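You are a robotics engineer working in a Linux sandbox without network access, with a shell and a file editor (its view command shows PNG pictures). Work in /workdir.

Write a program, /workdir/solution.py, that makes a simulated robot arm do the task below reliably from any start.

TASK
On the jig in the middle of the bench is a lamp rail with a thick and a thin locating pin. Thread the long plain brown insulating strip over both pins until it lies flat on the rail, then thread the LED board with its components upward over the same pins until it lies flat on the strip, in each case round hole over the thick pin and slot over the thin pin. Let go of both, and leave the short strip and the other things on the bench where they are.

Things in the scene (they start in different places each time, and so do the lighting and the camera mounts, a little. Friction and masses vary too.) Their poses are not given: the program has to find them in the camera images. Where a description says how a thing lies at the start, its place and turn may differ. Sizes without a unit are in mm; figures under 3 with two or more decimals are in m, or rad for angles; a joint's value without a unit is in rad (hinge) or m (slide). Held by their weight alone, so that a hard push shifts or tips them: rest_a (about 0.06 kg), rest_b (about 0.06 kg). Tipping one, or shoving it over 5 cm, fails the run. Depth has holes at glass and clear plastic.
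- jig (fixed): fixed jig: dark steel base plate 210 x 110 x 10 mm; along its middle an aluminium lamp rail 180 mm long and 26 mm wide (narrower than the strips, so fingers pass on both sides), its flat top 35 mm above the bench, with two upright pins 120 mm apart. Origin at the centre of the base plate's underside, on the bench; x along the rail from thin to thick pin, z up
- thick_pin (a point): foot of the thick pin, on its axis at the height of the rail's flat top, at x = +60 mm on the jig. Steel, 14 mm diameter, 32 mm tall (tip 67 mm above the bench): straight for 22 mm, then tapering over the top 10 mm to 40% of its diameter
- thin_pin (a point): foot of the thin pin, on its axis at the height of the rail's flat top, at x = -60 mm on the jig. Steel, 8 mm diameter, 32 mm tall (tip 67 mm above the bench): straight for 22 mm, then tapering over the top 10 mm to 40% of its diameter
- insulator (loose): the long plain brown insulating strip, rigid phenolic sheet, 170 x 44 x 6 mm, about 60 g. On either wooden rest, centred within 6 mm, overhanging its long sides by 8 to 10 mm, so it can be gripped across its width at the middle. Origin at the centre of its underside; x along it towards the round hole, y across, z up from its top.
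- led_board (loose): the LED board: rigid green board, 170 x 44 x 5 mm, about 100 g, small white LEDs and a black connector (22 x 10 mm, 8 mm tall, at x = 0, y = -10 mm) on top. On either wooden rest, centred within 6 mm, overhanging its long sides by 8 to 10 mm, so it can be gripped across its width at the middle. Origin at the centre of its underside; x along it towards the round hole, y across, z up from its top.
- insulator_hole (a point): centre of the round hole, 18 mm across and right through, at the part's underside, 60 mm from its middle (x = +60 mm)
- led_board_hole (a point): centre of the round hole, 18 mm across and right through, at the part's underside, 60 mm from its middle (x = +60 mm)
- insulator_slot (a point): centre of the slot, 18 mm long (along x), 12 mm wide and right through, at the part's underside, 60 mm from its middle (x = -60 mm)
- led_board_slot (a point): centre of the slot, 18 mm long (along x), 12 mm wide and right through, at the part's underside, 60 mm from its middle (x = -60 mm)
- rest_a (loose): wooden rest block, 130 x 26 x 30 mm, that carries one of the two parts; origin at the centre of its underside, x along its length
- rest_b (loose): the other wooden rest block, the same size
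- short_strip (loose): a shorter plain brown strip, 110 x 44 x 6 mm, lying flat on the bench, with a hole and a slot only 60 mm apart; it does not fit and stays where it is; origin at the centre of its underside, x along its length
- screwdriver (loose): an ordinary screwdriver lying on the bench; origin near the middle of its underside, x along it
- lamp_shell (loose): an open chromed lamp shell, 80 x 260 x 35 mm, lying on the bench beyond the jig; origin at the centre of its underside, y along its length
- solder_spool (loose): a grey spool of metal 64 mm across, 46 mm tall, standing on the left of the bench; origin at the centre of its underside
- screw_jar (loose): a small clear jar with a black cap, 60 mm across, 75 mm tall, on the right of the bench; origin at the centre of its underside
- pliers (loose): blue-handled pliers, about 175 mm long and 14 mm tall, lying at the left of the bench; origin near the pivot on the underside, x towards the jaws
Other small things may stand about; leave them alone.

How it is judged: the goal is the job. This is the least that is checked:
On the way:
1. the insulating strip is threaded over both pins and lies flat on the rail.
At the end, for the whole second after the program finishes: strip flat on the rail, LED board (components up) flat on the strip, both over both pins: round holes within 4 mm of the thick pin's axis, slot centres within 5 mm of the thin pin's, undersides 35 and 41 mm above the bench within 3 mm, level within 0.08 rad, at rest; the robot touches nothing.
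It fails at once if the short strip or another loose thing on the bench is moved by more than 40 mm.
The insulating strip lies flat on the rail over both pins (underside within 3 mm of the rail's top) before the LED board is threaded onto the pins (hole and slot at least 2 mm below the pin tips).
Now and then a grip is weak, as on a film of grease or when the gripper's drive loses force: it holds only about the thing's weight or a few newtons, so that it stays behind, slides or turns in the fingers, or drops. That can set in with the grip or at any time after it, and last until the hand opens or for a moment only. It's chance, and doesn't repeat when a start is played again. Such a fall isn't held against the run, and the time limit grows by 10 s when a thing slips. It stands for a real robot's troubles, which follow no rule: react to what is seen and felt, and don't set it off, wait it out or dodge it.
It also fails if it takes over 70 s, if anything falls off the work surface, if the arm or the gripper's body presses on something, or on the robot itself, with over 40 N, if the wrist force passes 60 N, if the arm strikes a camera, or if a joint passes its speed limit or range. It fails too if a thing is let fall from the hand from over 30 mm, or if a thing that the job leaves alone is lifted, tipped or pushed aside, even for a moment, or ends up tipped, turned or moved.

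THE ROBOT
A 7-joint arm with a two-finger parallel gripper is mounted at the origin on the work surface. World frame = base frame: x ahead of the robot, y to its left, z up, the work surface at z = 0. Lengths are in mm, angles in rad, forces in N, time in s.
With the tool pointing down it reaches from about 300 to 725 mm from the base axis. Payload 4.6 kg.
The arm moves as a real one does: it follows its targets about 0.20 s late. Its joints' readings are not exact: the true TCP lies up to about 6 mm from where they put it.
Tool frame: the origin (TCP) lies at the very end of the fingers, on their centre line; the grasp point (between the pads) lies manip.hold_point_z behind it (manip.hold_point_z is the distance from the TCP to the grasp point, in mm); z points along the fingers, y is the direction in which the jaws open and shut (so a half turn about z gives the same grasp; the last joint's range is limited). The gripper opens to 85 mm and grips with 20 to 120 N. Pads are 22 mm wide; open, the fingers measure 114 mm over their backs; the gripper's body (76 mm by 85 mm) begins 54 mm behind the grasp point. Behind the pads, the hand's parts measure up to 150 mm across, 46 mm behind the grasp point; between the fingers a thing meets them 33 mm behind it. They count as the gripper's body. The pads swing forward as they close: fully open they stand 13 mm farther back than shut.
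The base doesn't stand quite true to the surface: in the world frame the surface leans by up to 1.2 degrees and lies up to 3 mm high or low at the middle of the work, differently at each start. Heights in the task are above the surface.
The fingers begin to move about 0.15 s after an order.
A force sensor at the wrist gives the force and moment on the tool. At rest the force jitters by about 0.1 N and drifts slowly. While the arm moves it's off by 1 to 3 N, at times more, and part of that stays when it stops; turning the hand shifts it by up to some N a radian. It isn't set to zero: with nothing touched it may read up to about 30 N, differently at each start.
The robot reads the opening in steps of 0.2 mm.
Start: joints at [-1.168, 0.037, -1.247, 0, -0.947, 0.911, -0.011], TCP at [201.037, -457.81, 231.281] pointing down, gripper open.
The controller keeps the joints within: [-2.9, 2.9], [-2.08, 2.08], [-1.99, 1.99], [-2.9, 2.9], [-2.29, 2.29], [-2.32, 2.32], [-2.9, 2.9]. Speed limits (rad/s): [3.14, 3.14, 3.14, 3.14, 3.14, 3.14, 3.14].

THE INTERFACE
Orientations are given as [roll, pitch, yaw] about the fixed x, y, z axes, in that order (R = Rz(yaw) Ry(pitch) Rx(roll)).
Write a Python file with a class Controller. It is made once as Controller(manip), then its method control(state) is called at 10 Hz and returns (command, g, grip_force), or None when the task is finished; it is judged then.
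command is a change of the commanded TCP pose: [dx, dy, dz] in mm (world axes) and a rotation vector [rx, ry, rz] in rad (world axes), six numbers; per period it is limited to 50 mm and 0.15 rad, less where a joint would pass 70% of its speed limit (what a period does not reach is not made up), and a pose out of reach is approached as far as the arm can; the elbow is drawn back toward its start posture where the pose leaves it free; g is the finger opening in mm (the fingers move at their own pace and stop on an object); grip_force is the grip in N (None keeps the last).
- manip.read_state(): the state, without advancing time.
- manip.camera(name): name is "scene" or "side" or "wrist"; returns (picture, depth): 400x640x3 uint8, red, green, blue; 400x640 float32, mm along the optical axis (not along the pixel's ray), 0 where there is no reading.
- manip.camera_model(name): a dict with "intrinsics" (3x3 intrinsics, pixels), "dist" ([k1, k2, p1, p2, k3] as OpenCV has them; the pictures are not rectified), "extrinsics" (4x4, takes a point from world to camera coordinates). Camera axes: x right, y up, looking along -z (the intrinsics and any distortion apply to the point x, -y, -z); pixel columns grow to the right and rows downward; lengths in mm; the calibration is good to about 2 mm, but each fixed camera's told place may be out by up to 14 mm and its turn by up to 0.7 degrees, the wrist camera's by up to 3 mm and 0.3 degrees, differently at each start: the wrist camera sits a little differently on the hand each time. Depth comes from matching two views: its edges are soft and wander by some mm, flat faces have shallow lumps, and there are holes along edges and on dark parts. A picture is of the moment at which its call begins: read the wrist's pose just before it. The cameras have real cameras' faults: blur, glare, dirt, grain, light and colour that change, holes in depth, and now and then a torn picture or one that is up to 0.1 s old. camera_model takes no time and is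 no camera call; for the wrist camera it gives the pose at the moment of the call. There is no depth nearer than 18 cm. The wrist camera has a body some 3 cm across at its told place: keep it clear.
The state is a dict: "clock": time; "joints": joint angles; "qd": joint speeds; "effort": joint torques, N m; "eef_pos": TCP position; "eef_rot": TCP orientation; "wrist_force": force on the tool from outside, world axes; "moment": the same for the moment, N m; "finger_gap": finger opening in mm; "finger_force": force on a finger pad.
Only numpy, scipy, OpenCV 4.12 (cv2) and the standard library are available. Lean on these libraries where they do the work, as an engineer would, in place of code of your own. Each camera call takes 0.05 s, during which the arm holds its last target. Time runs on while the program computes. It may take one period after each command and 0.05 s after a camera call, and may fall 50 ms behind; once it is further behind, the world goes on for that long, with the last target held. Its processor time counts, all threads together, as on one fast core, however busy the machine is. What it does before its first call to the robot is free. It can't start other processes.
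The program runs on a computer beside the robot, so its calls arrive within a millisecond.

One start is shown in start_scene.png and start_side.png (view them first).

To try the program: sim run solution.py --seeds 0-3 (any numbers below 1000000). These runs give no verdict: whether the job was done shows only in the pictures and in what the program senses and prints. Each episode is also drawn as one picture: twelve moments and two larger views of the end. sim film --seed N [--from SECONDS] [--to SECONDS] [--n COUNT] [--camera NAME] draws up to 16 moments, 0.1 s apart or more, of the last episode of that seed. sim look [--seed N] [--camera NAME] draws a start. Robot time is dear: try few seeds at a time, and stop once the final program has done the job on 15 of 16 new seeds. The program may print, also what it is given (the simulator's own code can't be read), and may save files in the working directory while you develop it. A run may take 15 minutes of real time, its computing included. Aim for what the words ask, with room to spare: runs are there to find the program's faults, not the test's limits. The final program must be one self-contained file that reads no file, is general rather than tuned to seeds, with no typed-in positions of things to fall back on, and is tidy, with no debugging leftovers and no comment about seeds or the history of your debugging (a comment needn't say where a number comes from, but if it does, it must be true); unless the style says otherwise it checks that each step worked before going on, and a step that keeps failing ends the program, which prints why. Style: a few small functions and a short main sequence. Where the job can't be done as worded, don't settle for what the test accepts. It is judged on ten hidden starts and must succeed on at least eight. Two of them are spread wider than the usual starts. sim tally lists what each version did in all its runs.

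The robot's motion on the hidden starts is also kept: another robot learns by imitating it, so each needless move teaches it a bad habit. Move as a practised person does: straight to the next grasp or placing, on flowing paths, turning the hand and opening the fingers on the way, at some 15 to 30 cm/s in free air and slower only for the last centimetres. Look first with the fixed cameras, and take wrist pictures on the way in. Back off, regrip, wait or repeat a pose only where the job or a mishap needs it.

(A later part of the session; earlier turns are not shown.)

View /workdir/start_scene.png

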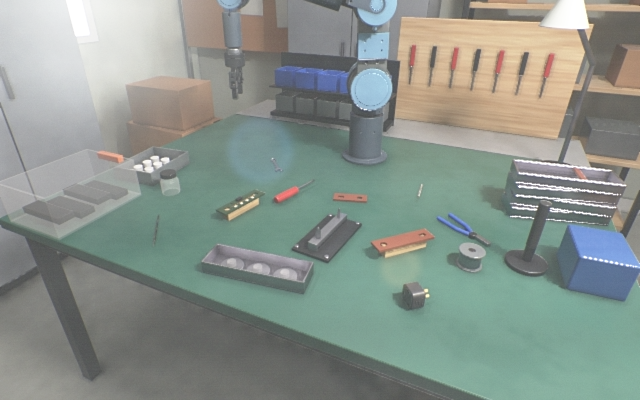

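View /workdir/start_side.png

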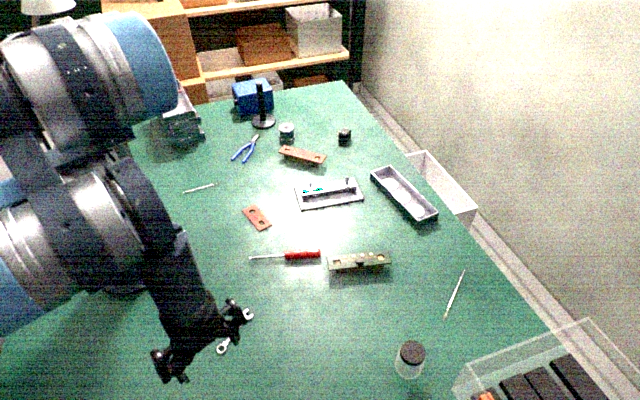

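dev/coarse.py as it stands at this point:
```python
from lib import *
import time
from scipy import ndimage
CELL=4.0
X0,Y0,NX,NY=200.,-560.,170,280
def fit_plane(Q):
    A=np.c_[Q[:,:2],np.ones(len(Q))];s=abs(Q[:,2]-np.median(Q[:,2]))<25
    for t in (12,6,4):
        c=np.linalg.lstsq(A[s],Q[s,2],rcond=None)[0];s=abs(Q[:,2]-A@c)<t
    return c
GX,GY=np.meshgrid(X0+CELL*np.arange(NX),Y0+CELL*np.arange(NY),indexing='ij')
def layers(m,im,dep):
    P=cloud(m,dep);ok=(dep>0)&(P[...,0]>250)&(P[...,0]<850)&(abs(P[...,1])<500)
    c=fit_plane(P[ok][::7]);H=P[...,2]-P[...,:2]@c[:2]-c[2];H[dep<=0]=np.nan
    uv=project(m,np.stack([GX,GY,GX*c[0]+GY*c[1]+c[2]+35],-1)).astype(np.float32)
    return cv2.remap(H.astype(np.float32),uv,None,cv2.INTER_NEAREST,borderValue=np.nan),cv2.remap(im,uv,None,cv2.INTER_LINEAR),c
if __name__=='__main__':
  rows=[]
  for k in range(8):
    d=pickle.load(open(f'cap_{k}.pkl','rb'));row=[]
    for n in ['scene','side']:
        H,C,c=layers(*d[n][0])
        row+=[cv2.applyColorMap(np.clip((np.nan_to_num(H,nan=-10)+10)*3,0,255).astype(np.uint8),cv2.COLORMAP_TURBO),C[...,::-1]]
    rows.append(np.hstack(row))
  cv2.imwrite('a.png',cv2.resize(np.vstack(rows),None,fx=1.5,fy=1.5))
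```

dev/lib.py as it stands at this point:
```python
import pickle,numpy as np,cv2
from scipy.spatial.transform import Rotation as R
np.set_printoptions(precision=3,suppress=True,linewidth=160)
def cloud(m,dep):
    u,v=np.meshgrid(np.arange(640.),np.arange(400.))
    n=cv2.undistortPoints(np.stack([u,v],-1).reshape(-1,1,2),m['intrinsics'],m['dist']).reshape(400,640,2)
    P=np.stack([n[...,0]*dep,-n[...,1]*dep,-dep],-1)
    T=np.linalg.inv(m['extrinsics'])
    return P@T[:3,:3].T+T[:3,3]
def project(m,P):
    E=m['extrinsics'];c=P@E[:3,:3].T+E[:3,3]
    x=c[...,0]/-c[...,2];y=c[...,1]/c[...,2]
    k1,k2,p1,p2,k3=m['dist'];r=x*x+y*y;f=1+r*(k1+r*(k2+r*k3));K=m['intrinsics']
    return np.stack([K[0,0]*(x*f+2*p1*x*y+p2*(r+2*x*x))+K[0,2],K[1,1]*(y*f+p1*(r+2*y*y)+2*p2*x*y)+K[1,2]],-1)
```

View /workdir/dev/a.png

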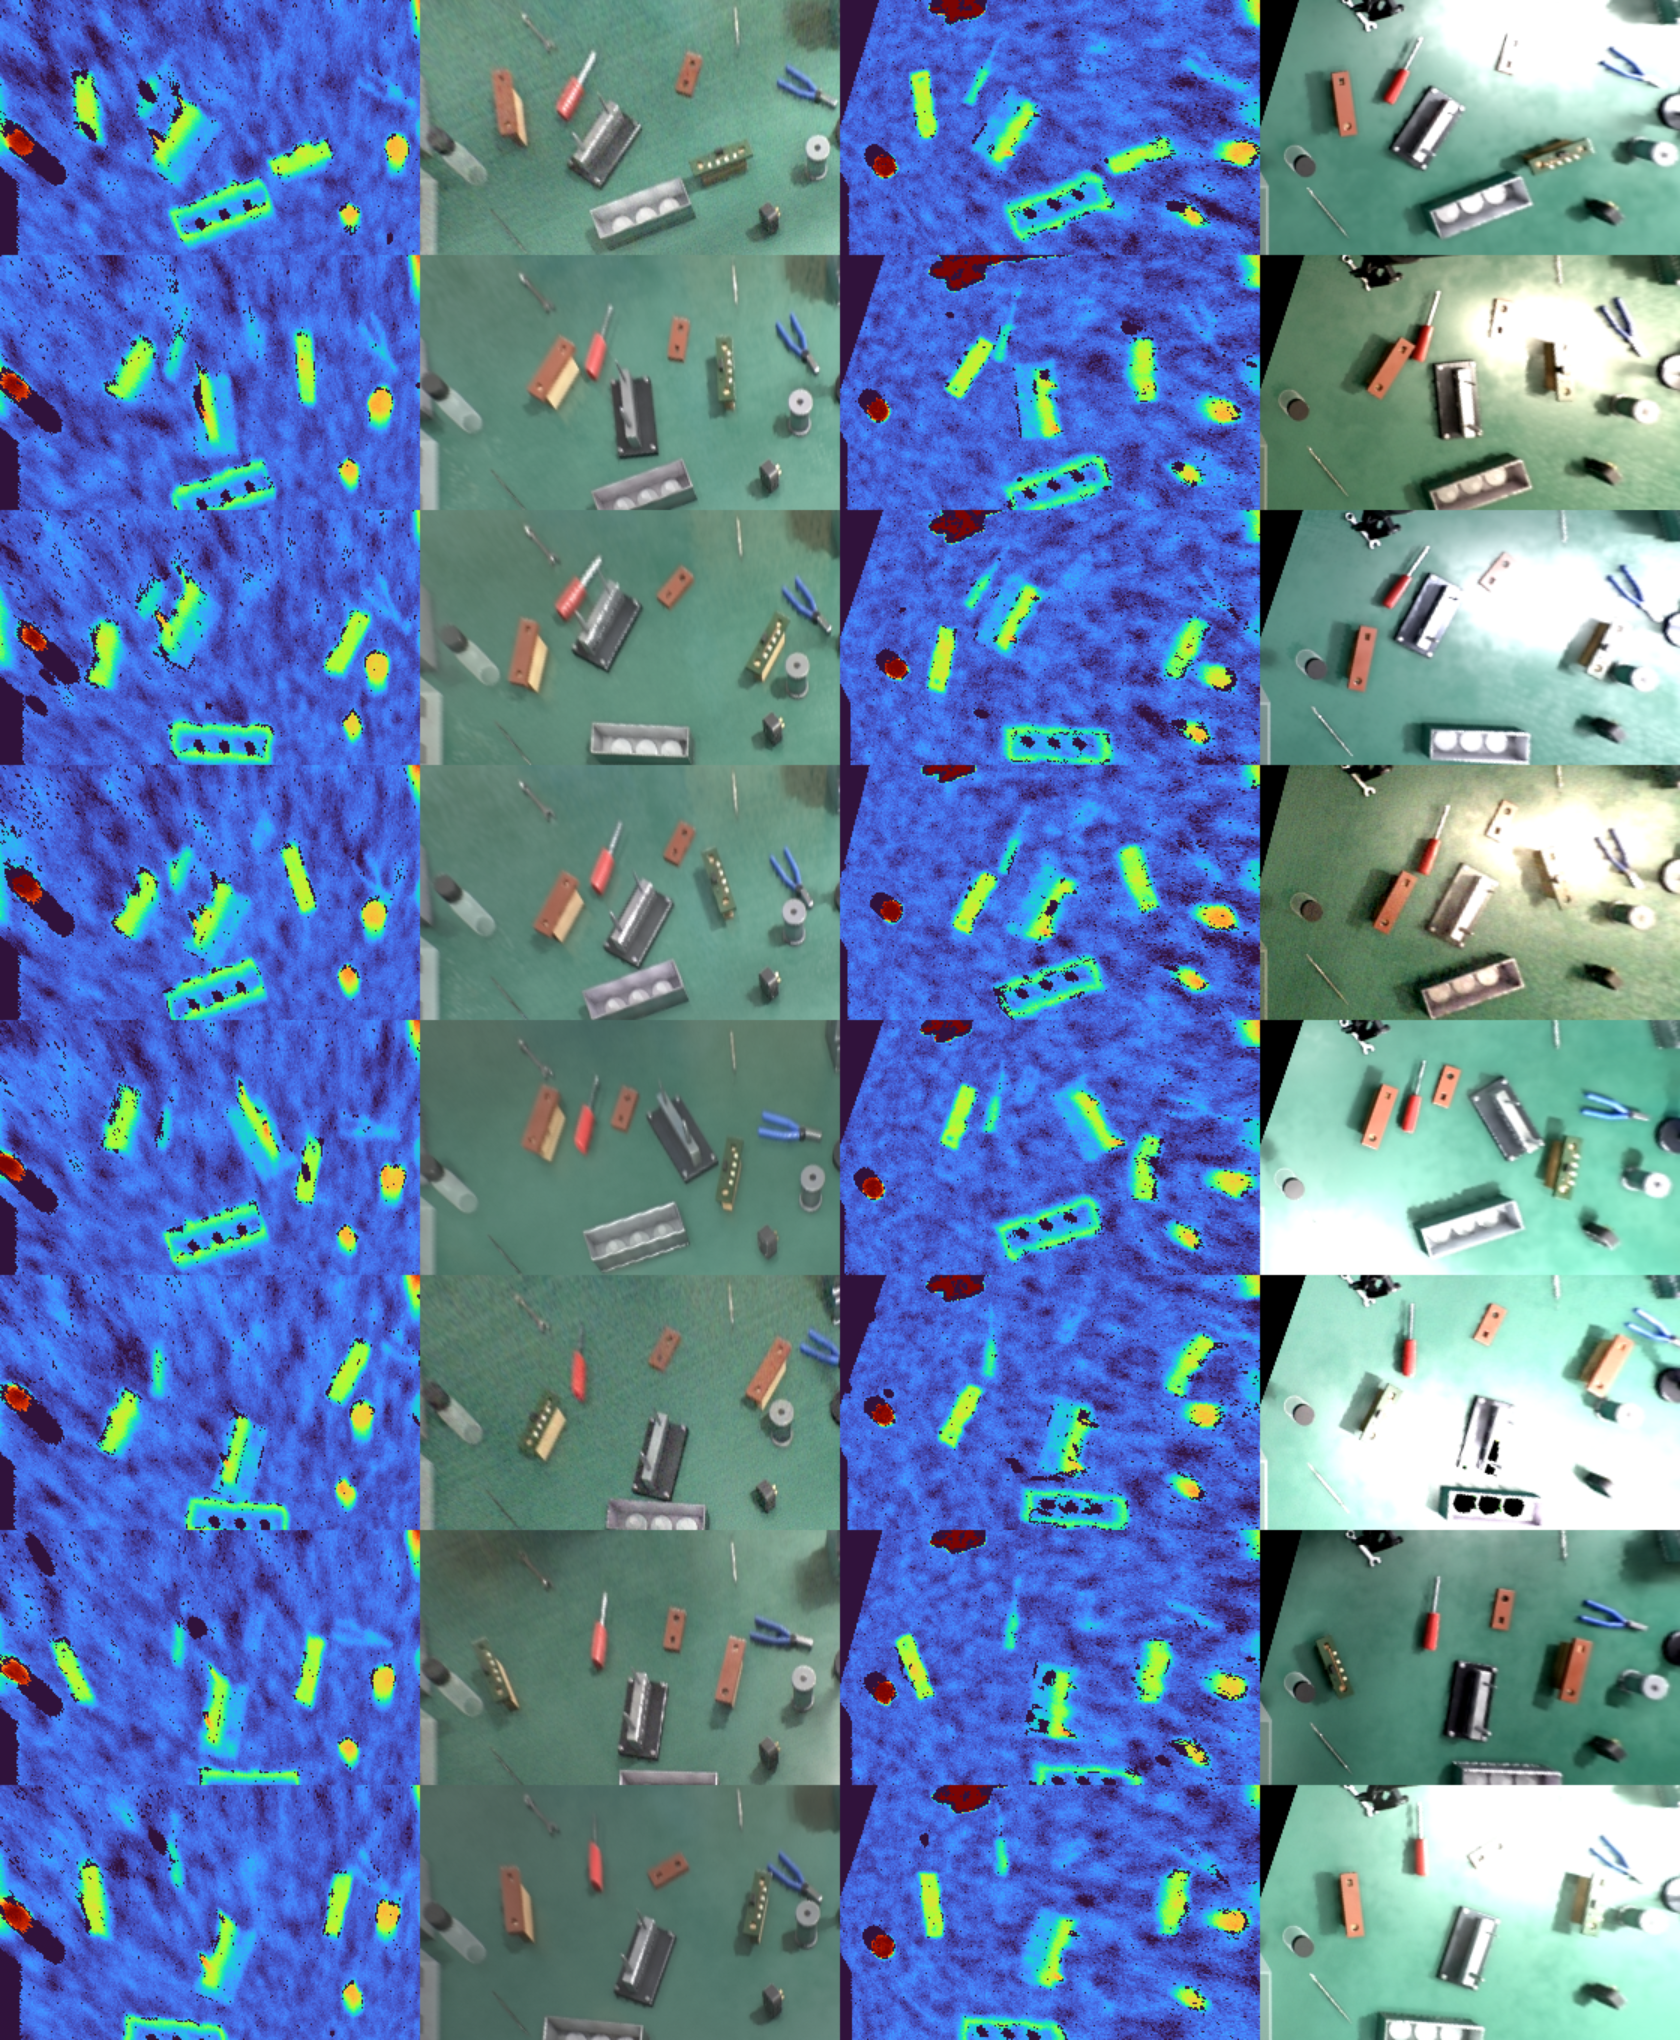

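```bash
cd /workdir/dev; cat > coarse2.py <<'E'
from coarse import *
YAWS=np.radians(np.arange(-90,90,7.5))
def bar_kernel(yaw):
    x,y=np.mgrid[-30:31,-30:31]*CELL
    a,b=abs(x*np.cos(yaw)+y*np.sin(yaw)),abs(-x*np.sin(yaw)+y*np.cos(yaw))
    core=(a<82)&(b<18);ring=(a<108)&(b<52)&~((a<92)&(b<30))
    return (core/core.sum()-1.5*ring/ring.sum()).astype(np.float32)
KER=[bar_kernel(y) for y in YAWS]
def survey(views):
    resp=[];cols=[]
    for v in views:
        H,C,c=layers(*v);ok=np.isfinite(H).astype(np.float32)
        t=np.nan_to_num(np.clip((H-14)/14,0,1))
        t=cv2.blur(t,(3,3))/np.maximum(cv2.blur(ok,(3,3)),.1)
        resp.append(np.stack([cv2.filter2D(t,-1,k) for k in KER]));cols.append(C)
    best=[r.max(0) for r in resp]
    tot=sum(cv2.dilate(b,np.ones((5,5))) for b in best)+.3*sum(best)
    out=[]
    for _ in range(5):
        i,j=np.unravel_index(tot.argmax(),tot.shape);d=np.hypot(GX-GX[i,j],GY-GY[i,j])
        hit=[np.unravel_index(np.where(d<25,b,-1).argmax(),d.shape) for b in best]
        xy=np.array([[GX[h],GY[h]] for h in hit]);yw=np.array([YAWS[r[:,h[0],h[1]].argmax()] for r,h in zip(resp,hit)])
        dx,dy=GX-xy[0,0],GY-xy[0,1];m=(abs(dx*np.cos(yw[0])+dy*np.sin(yw[0]))<70)&(abs(-dx*np.sin(yw[0])+dy*np.cos(yw[0]))<14)
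        col=cols[0][m].mean(0);col=col/col.sum()
        out.append((tot[i,j],xy.mean(0),np.angle(np.exp(2j*yw).sum())/2,col,xy[0]-xy[1],np.degrees(yw)))
        tot[d<80]=-9
    return out
if __name__=='__main__':
  for k in range(8):
    d=pickle.load(open(f'cap_{k}.pkl','rb'));t=time.time();o=survey([d[n][0] for n in ['scene','side']]);print(k,time.time()-t)
    for x in o: print('  ',*x)
E
python3 coarse2.py
```

```text
0 0.16809535026550293
   2.383563 [618. 238.] -1.1780972450961724 [0.334 0.363 0.303] [4. 4.] [-67.5 -67.5]
   2.3699882 [ 476. -334.] 0.1308996938995747 [0.447 0.304 0.249] [0. 4.] [7.5 7.5]
   2.238602 [554. -96.] -0.5890486225480862 [0.334 0.336 0.33 ] [4. 8.] [-37.5 -30. ]
   1.5814478 [200. 556.] 0.0 [0.271 0.382 0.346] [0. 0.] [0. 0.]
   1.4498324 [598. 552.] -1.5707963267948966 [0.314 0.35  0.336] [-12.   8.] [-90. -90.]
1 0.15699553489685059
   2.3753207 [502. 250.] 0.1308996938995747 [0.34  0.364 0.296] [-4.  4.] [7.5 7.5]
   2.3469887 [ 502. -212.] -0.5235987755982988 [0.459 0.299 0.242] [4. 8.] [-30. -30.]
   2.178723 [600. -12.] 0.1308996938995747 [0.332 0.333 0.335] [8. 8.] [7.5 7.5]
   2.1652029 [200. 556.] 0.0 [0.294 0.356 0.351] [0. 0.] [0. 0.]
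   1.3933806 [604. 442.] 0.5235987755982988 [0.315 0.345 0.34 ] [ 0. 20.] [-7.5 67.5]
2 0.16328978538513184
   2.3830268 [560. 364.] -0.4581489286485115 [0.347 0.363 0.29 ] [-16.   8.] [-30.  -22.5]
   2.3721883 [ 590. -286.] -0.1308996938995747 [0.449 0.303 0.248] [-12.   4.] [-7.5 -7.5]
   2.0973597 [482. -86.] -0.5235987755982988 [0.329 0.335 0.336] [-4. 12.] [-30. -30.]
   1.3899962 [200. 556.] 0.0 [0.26  0.394 0.346] [0. 0.] [0. 0.]
   1.1947514 [652. 462.] 0.6544984694978736 [0.312 0.353 0.335] [  0. -36.] [ 0. 75.]
3 0.16572022438049316
   2.4514217 [502. 234.] 0.32724923474893675 [0.34  0.358 0.302] [4. 4.] [15.  22.5]
   2.3872547 [ 568. -200.] -0.5235987755982988 [0.458 0.297 0.244] [8. 8.] [-30. -30.]
   2.031991 [588.   2.] -0.5235987755982988 [0.334 0.33  0.336] [16.  4.] [-30. -30.]
   1.7907462 [200. 556.] 0.0 [0.289 0.357 0.354] [0. 0.] [0. 0.]
   1.4491761 [592. 434.] 0.6544984694978736 [0.309 0.338 0.353] [-16.   4.] [ 0. 75.]
4 0.15390753746032715
   2.3504782 [ 460. -240.] -0.32724923474893675 [0.447 0.302 0.251] [8. 8.] [-15.  -22.5]
   2.1963177 [474. 126.] 0.5235987755982988 [0.313 0.34  0.347] [20. 12.] [30. 30.]
   2.1620903 [596. 258.] -0.1308996938995747 [0.336 0.367 0.297] [ 8. 12.] [-7.5 -7.5]
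   1.7032175 [204. 556.] -0.06544984694978735 [0.31  0.345 0.345] [-8.  0.] [ 0.  -7.5]
   1.3932195 [630. 472.] 0.5951449748412658 [0.313 0.346 0.341] [ 4. 24.] [-7.5 82.5]
5 0.1652226448059082
   2.3969054 [ 582. -242.] -0.4581489286485115 [0.347 0.363 0.291] [20. -4.] [-22.5 -30. ]
   2.3686864 [446. 368.] -0.5235987755982988 [0.46  0.3   0.241] [20.  0.] [-30. -30.]
   2.165299 [654.  66.] -0.2617993877991494 [0.327 0.336 0.337] [20.  4.] [-15. -15.]
   1.5829027 [200. 556.] -0.06544984694978735 [0.323 0.335 0.341] [0. 0.] [ 0.  -7.5]
   1.2581428 [540. 376.] 0.719948316447661 [0.369 0.333 0.298] [8. 0.] [37.5 45. ]
6 0.16318154335021973
   2.4587238 [ 570. -366.] 0.39269908169872414 [0.347 0.359 0.294] [12. -4.] [22.5 22.5]
   2.3375297 [574. 270.] -0.2617993877991494 [0.443 0.299 0.257] [ -4. -12.] [-15. -15.]
   2.1967347 [672.  20.] -0.1308996938995747 [0.337 0.333 0.33 ] [16. -8.] [-7.5 -7.5]
   1.8889453 [204. 556.] 0.0 [0.303 0.354 0.343] [8. 0.] [0. 0.]
   1.378303 [608. 456.] 0.5890486225480863 [0.32  0.346 0.334] [0. 8.] [-7.5 75. ]
7 0.1603233814239502
   2.4443054 [ 512. -314.] 0.1308996938995747 [0.442 0.301 0.257] [-16.   4.] [7.5 7.5]
   2.341134 [512. 336.] -0.19634954084936207 [0.345 0.357 0.298] [8. 8.] [-15.   -7.5]
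   2.0757258 [648.  20.] -0.32724923474893675 [0.329 0.332 0.339] [8. 8.] [-22.5 -15. ]
   1.425786 [554. 472.] -0.8508480103472356 [0.318 0.343 0.338] [-12.   0.] [ -7.5 -90. ]
   1.2342899 [ 456. -322.] 0.1308996938995747 [0.408 0.316 0.276] [0. 4.] [7.5 7.5]
```

```bash
cd /workdir/dev; sed -i 's/cv2.filter2D(t,-1,k)/cv2.filter2D(t,-1,k,borderType=cv2.BORDER_CONSTANT)/' coarse2.py
python3 - <<'E'
src=open('lib.py').read()
for f in ['coarse.py','coarse2.py']:
    s=open(f).read().split("if __name__")[0]; src+='\n'.join(s.split('\n')[1:])
src+='''
import os
def pose(st): return st['eef_pos'],R.from_euler('xyz',st['eef_rot'])
class Controller:
    def __init__(s,m): s.m=m;s.g=s.run();s.log=[];s.tr=[]
    def control(s,st):
        s.st=st;s.tr.append((st,getattr(s,'p',None)))
        return next(s.g,None)
    def snap(s,tag):
        st=s.m.read_state();m=s.m.camera_model('wrist');s.log.append((tag,st,m)+tuple(s.m.camera('wrist')))
    def go(s,p,yaw,tag,every=2,v=220):
        p=np.array(p,float);r=R.from_euler('xyz',[np.pi,0,yaw]);p0,r0=s.p,s.r;w=(r*r0.inv()).as_rotvec()
        n=int(max(np.linalg.norm(p-p0)/v*15,np.linalg.norm(w)*14,4))
        for i in range(1,n+5):
            u=min(i/n,1);u=u*u*(3-2*u);q=p0+(p-p0)*u;rr=R.from_rotvec(w*u)*r0
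            c=np.r_[q-s.p,(rr*s.r.inv()).as_rotvec()];s.p,s.r=q,rr
            if i>n-8 and (n+4-i)%every==0: s.snap(tag)
            yield c,85,40
    def run(s):
        s.p,s.r=pose(s.st)
        views=[(s.m.camera_model(n),)+tuple(s.m.camera(n)) for n in ['scene','side']]
        o=survey(views)[:3];o.sort(key=lambda x:x[3][0]-x[3][2]);jig,board,strip=o
        seq=[('strip',strip),('jig',jig),('board',board)]
        if strip[1][1]>board[1][1]: seq=seq[::-1]
        for n,x in seq:
            yield from s.go([*x[1],150],x[2],n)
            yield from s.go([*x[1],90],x[2],n,4)
        k=len([f for f in os.listdir('dev') if f.startswith('pr_')])
        pickle.dump(dict(log=s.log,tr=s.tr,seq=dict(seq),views=views),open('dev/pr_%d.pkl'%k,'wb'))
'''
open('probe.py','w').write(src)
E
cd ..; sim run dev/probe.py --seeds 0-0;sim run dev/probe.py --seeds 4-4; sim run dev/probe.py --seeds 5-5;sim run dev/probe.py --seeds 6-6; cd dev; cat > v3.py <<'E'
from lib import *
import sys
for k in range(4):
    d=pickle.load(open(f'pr_{k}.pkl','rb'));rows=[]
    for n in ['strip','board','jig']:
        L=[l for l in d['log'] if l[0]==n];row=[]
        for l in [L[1],L[5],L[-1]]: row.append(l[3][...,::-1])
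        rows.append(np.hstack(row))
    row=[]
    for n in ['strip','board','jig']:
        l=[l for l in d['log'] if l[0]==n][5];z=cloud(l[2],l[4])[...,2];z[l[4]<=0]=-20
        row.append(cv2.applyColorMap(np.clip((z+10)*3,0,255).astype(np.uint8),cv2.COLORMAP_TURBO))
    rows.append(np.hstack(row))
    cv2.imwrite(f'p{k}.png',np.vstack(rows))
E
python3 v3.py
```

View /workdir/dev/p0.png

View /workdir/dev/p1.png

View /workdir/dev/p3.png

```text
seed 0: ran (12.45 s, 0.15 s of it while the program computed)
  peaks (forces smoothed over 0.04 s; joint_speed as a share of its limit): {'wrist_N': 0.9, 'joint_speed': 0.32}
seed 0 drawn, picture: /workdir/pics/film_9_0.png
1 run
seed 4: ran (12.52 s, 0.12 s of it while the program computed)
  peaks (forces smoothed over 0.04 s; joint_speed as a share of its limit): {'wrist_N': 0.9, 'joint_speed': 0.13}
seed 4 drawn, picture: /workdir/pics/film_10_4.png
1 run
seed 5: ran (13.92 s, 0.12 s of it while the program computed)
  peaks (forces smoothed over 0.04 s; joint_speed as a share of its limit): {'wrist_N': 0.95, 'joint_speed': 0.16}
seed 5 drawn, picture: /workdir/pics/film_11_5.png
1 run
seed 6: ran (13.53 s, 0.13 s of it while the program computed)
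  peaks (forces smoothed over 0.04 s; joint_speed as a share of its limit): {'wrist_N': 0.91, 'joint_speed': 0.2}
seed 6 drawn, picture: /workdir/pics/film_12_6.png
1 run
```

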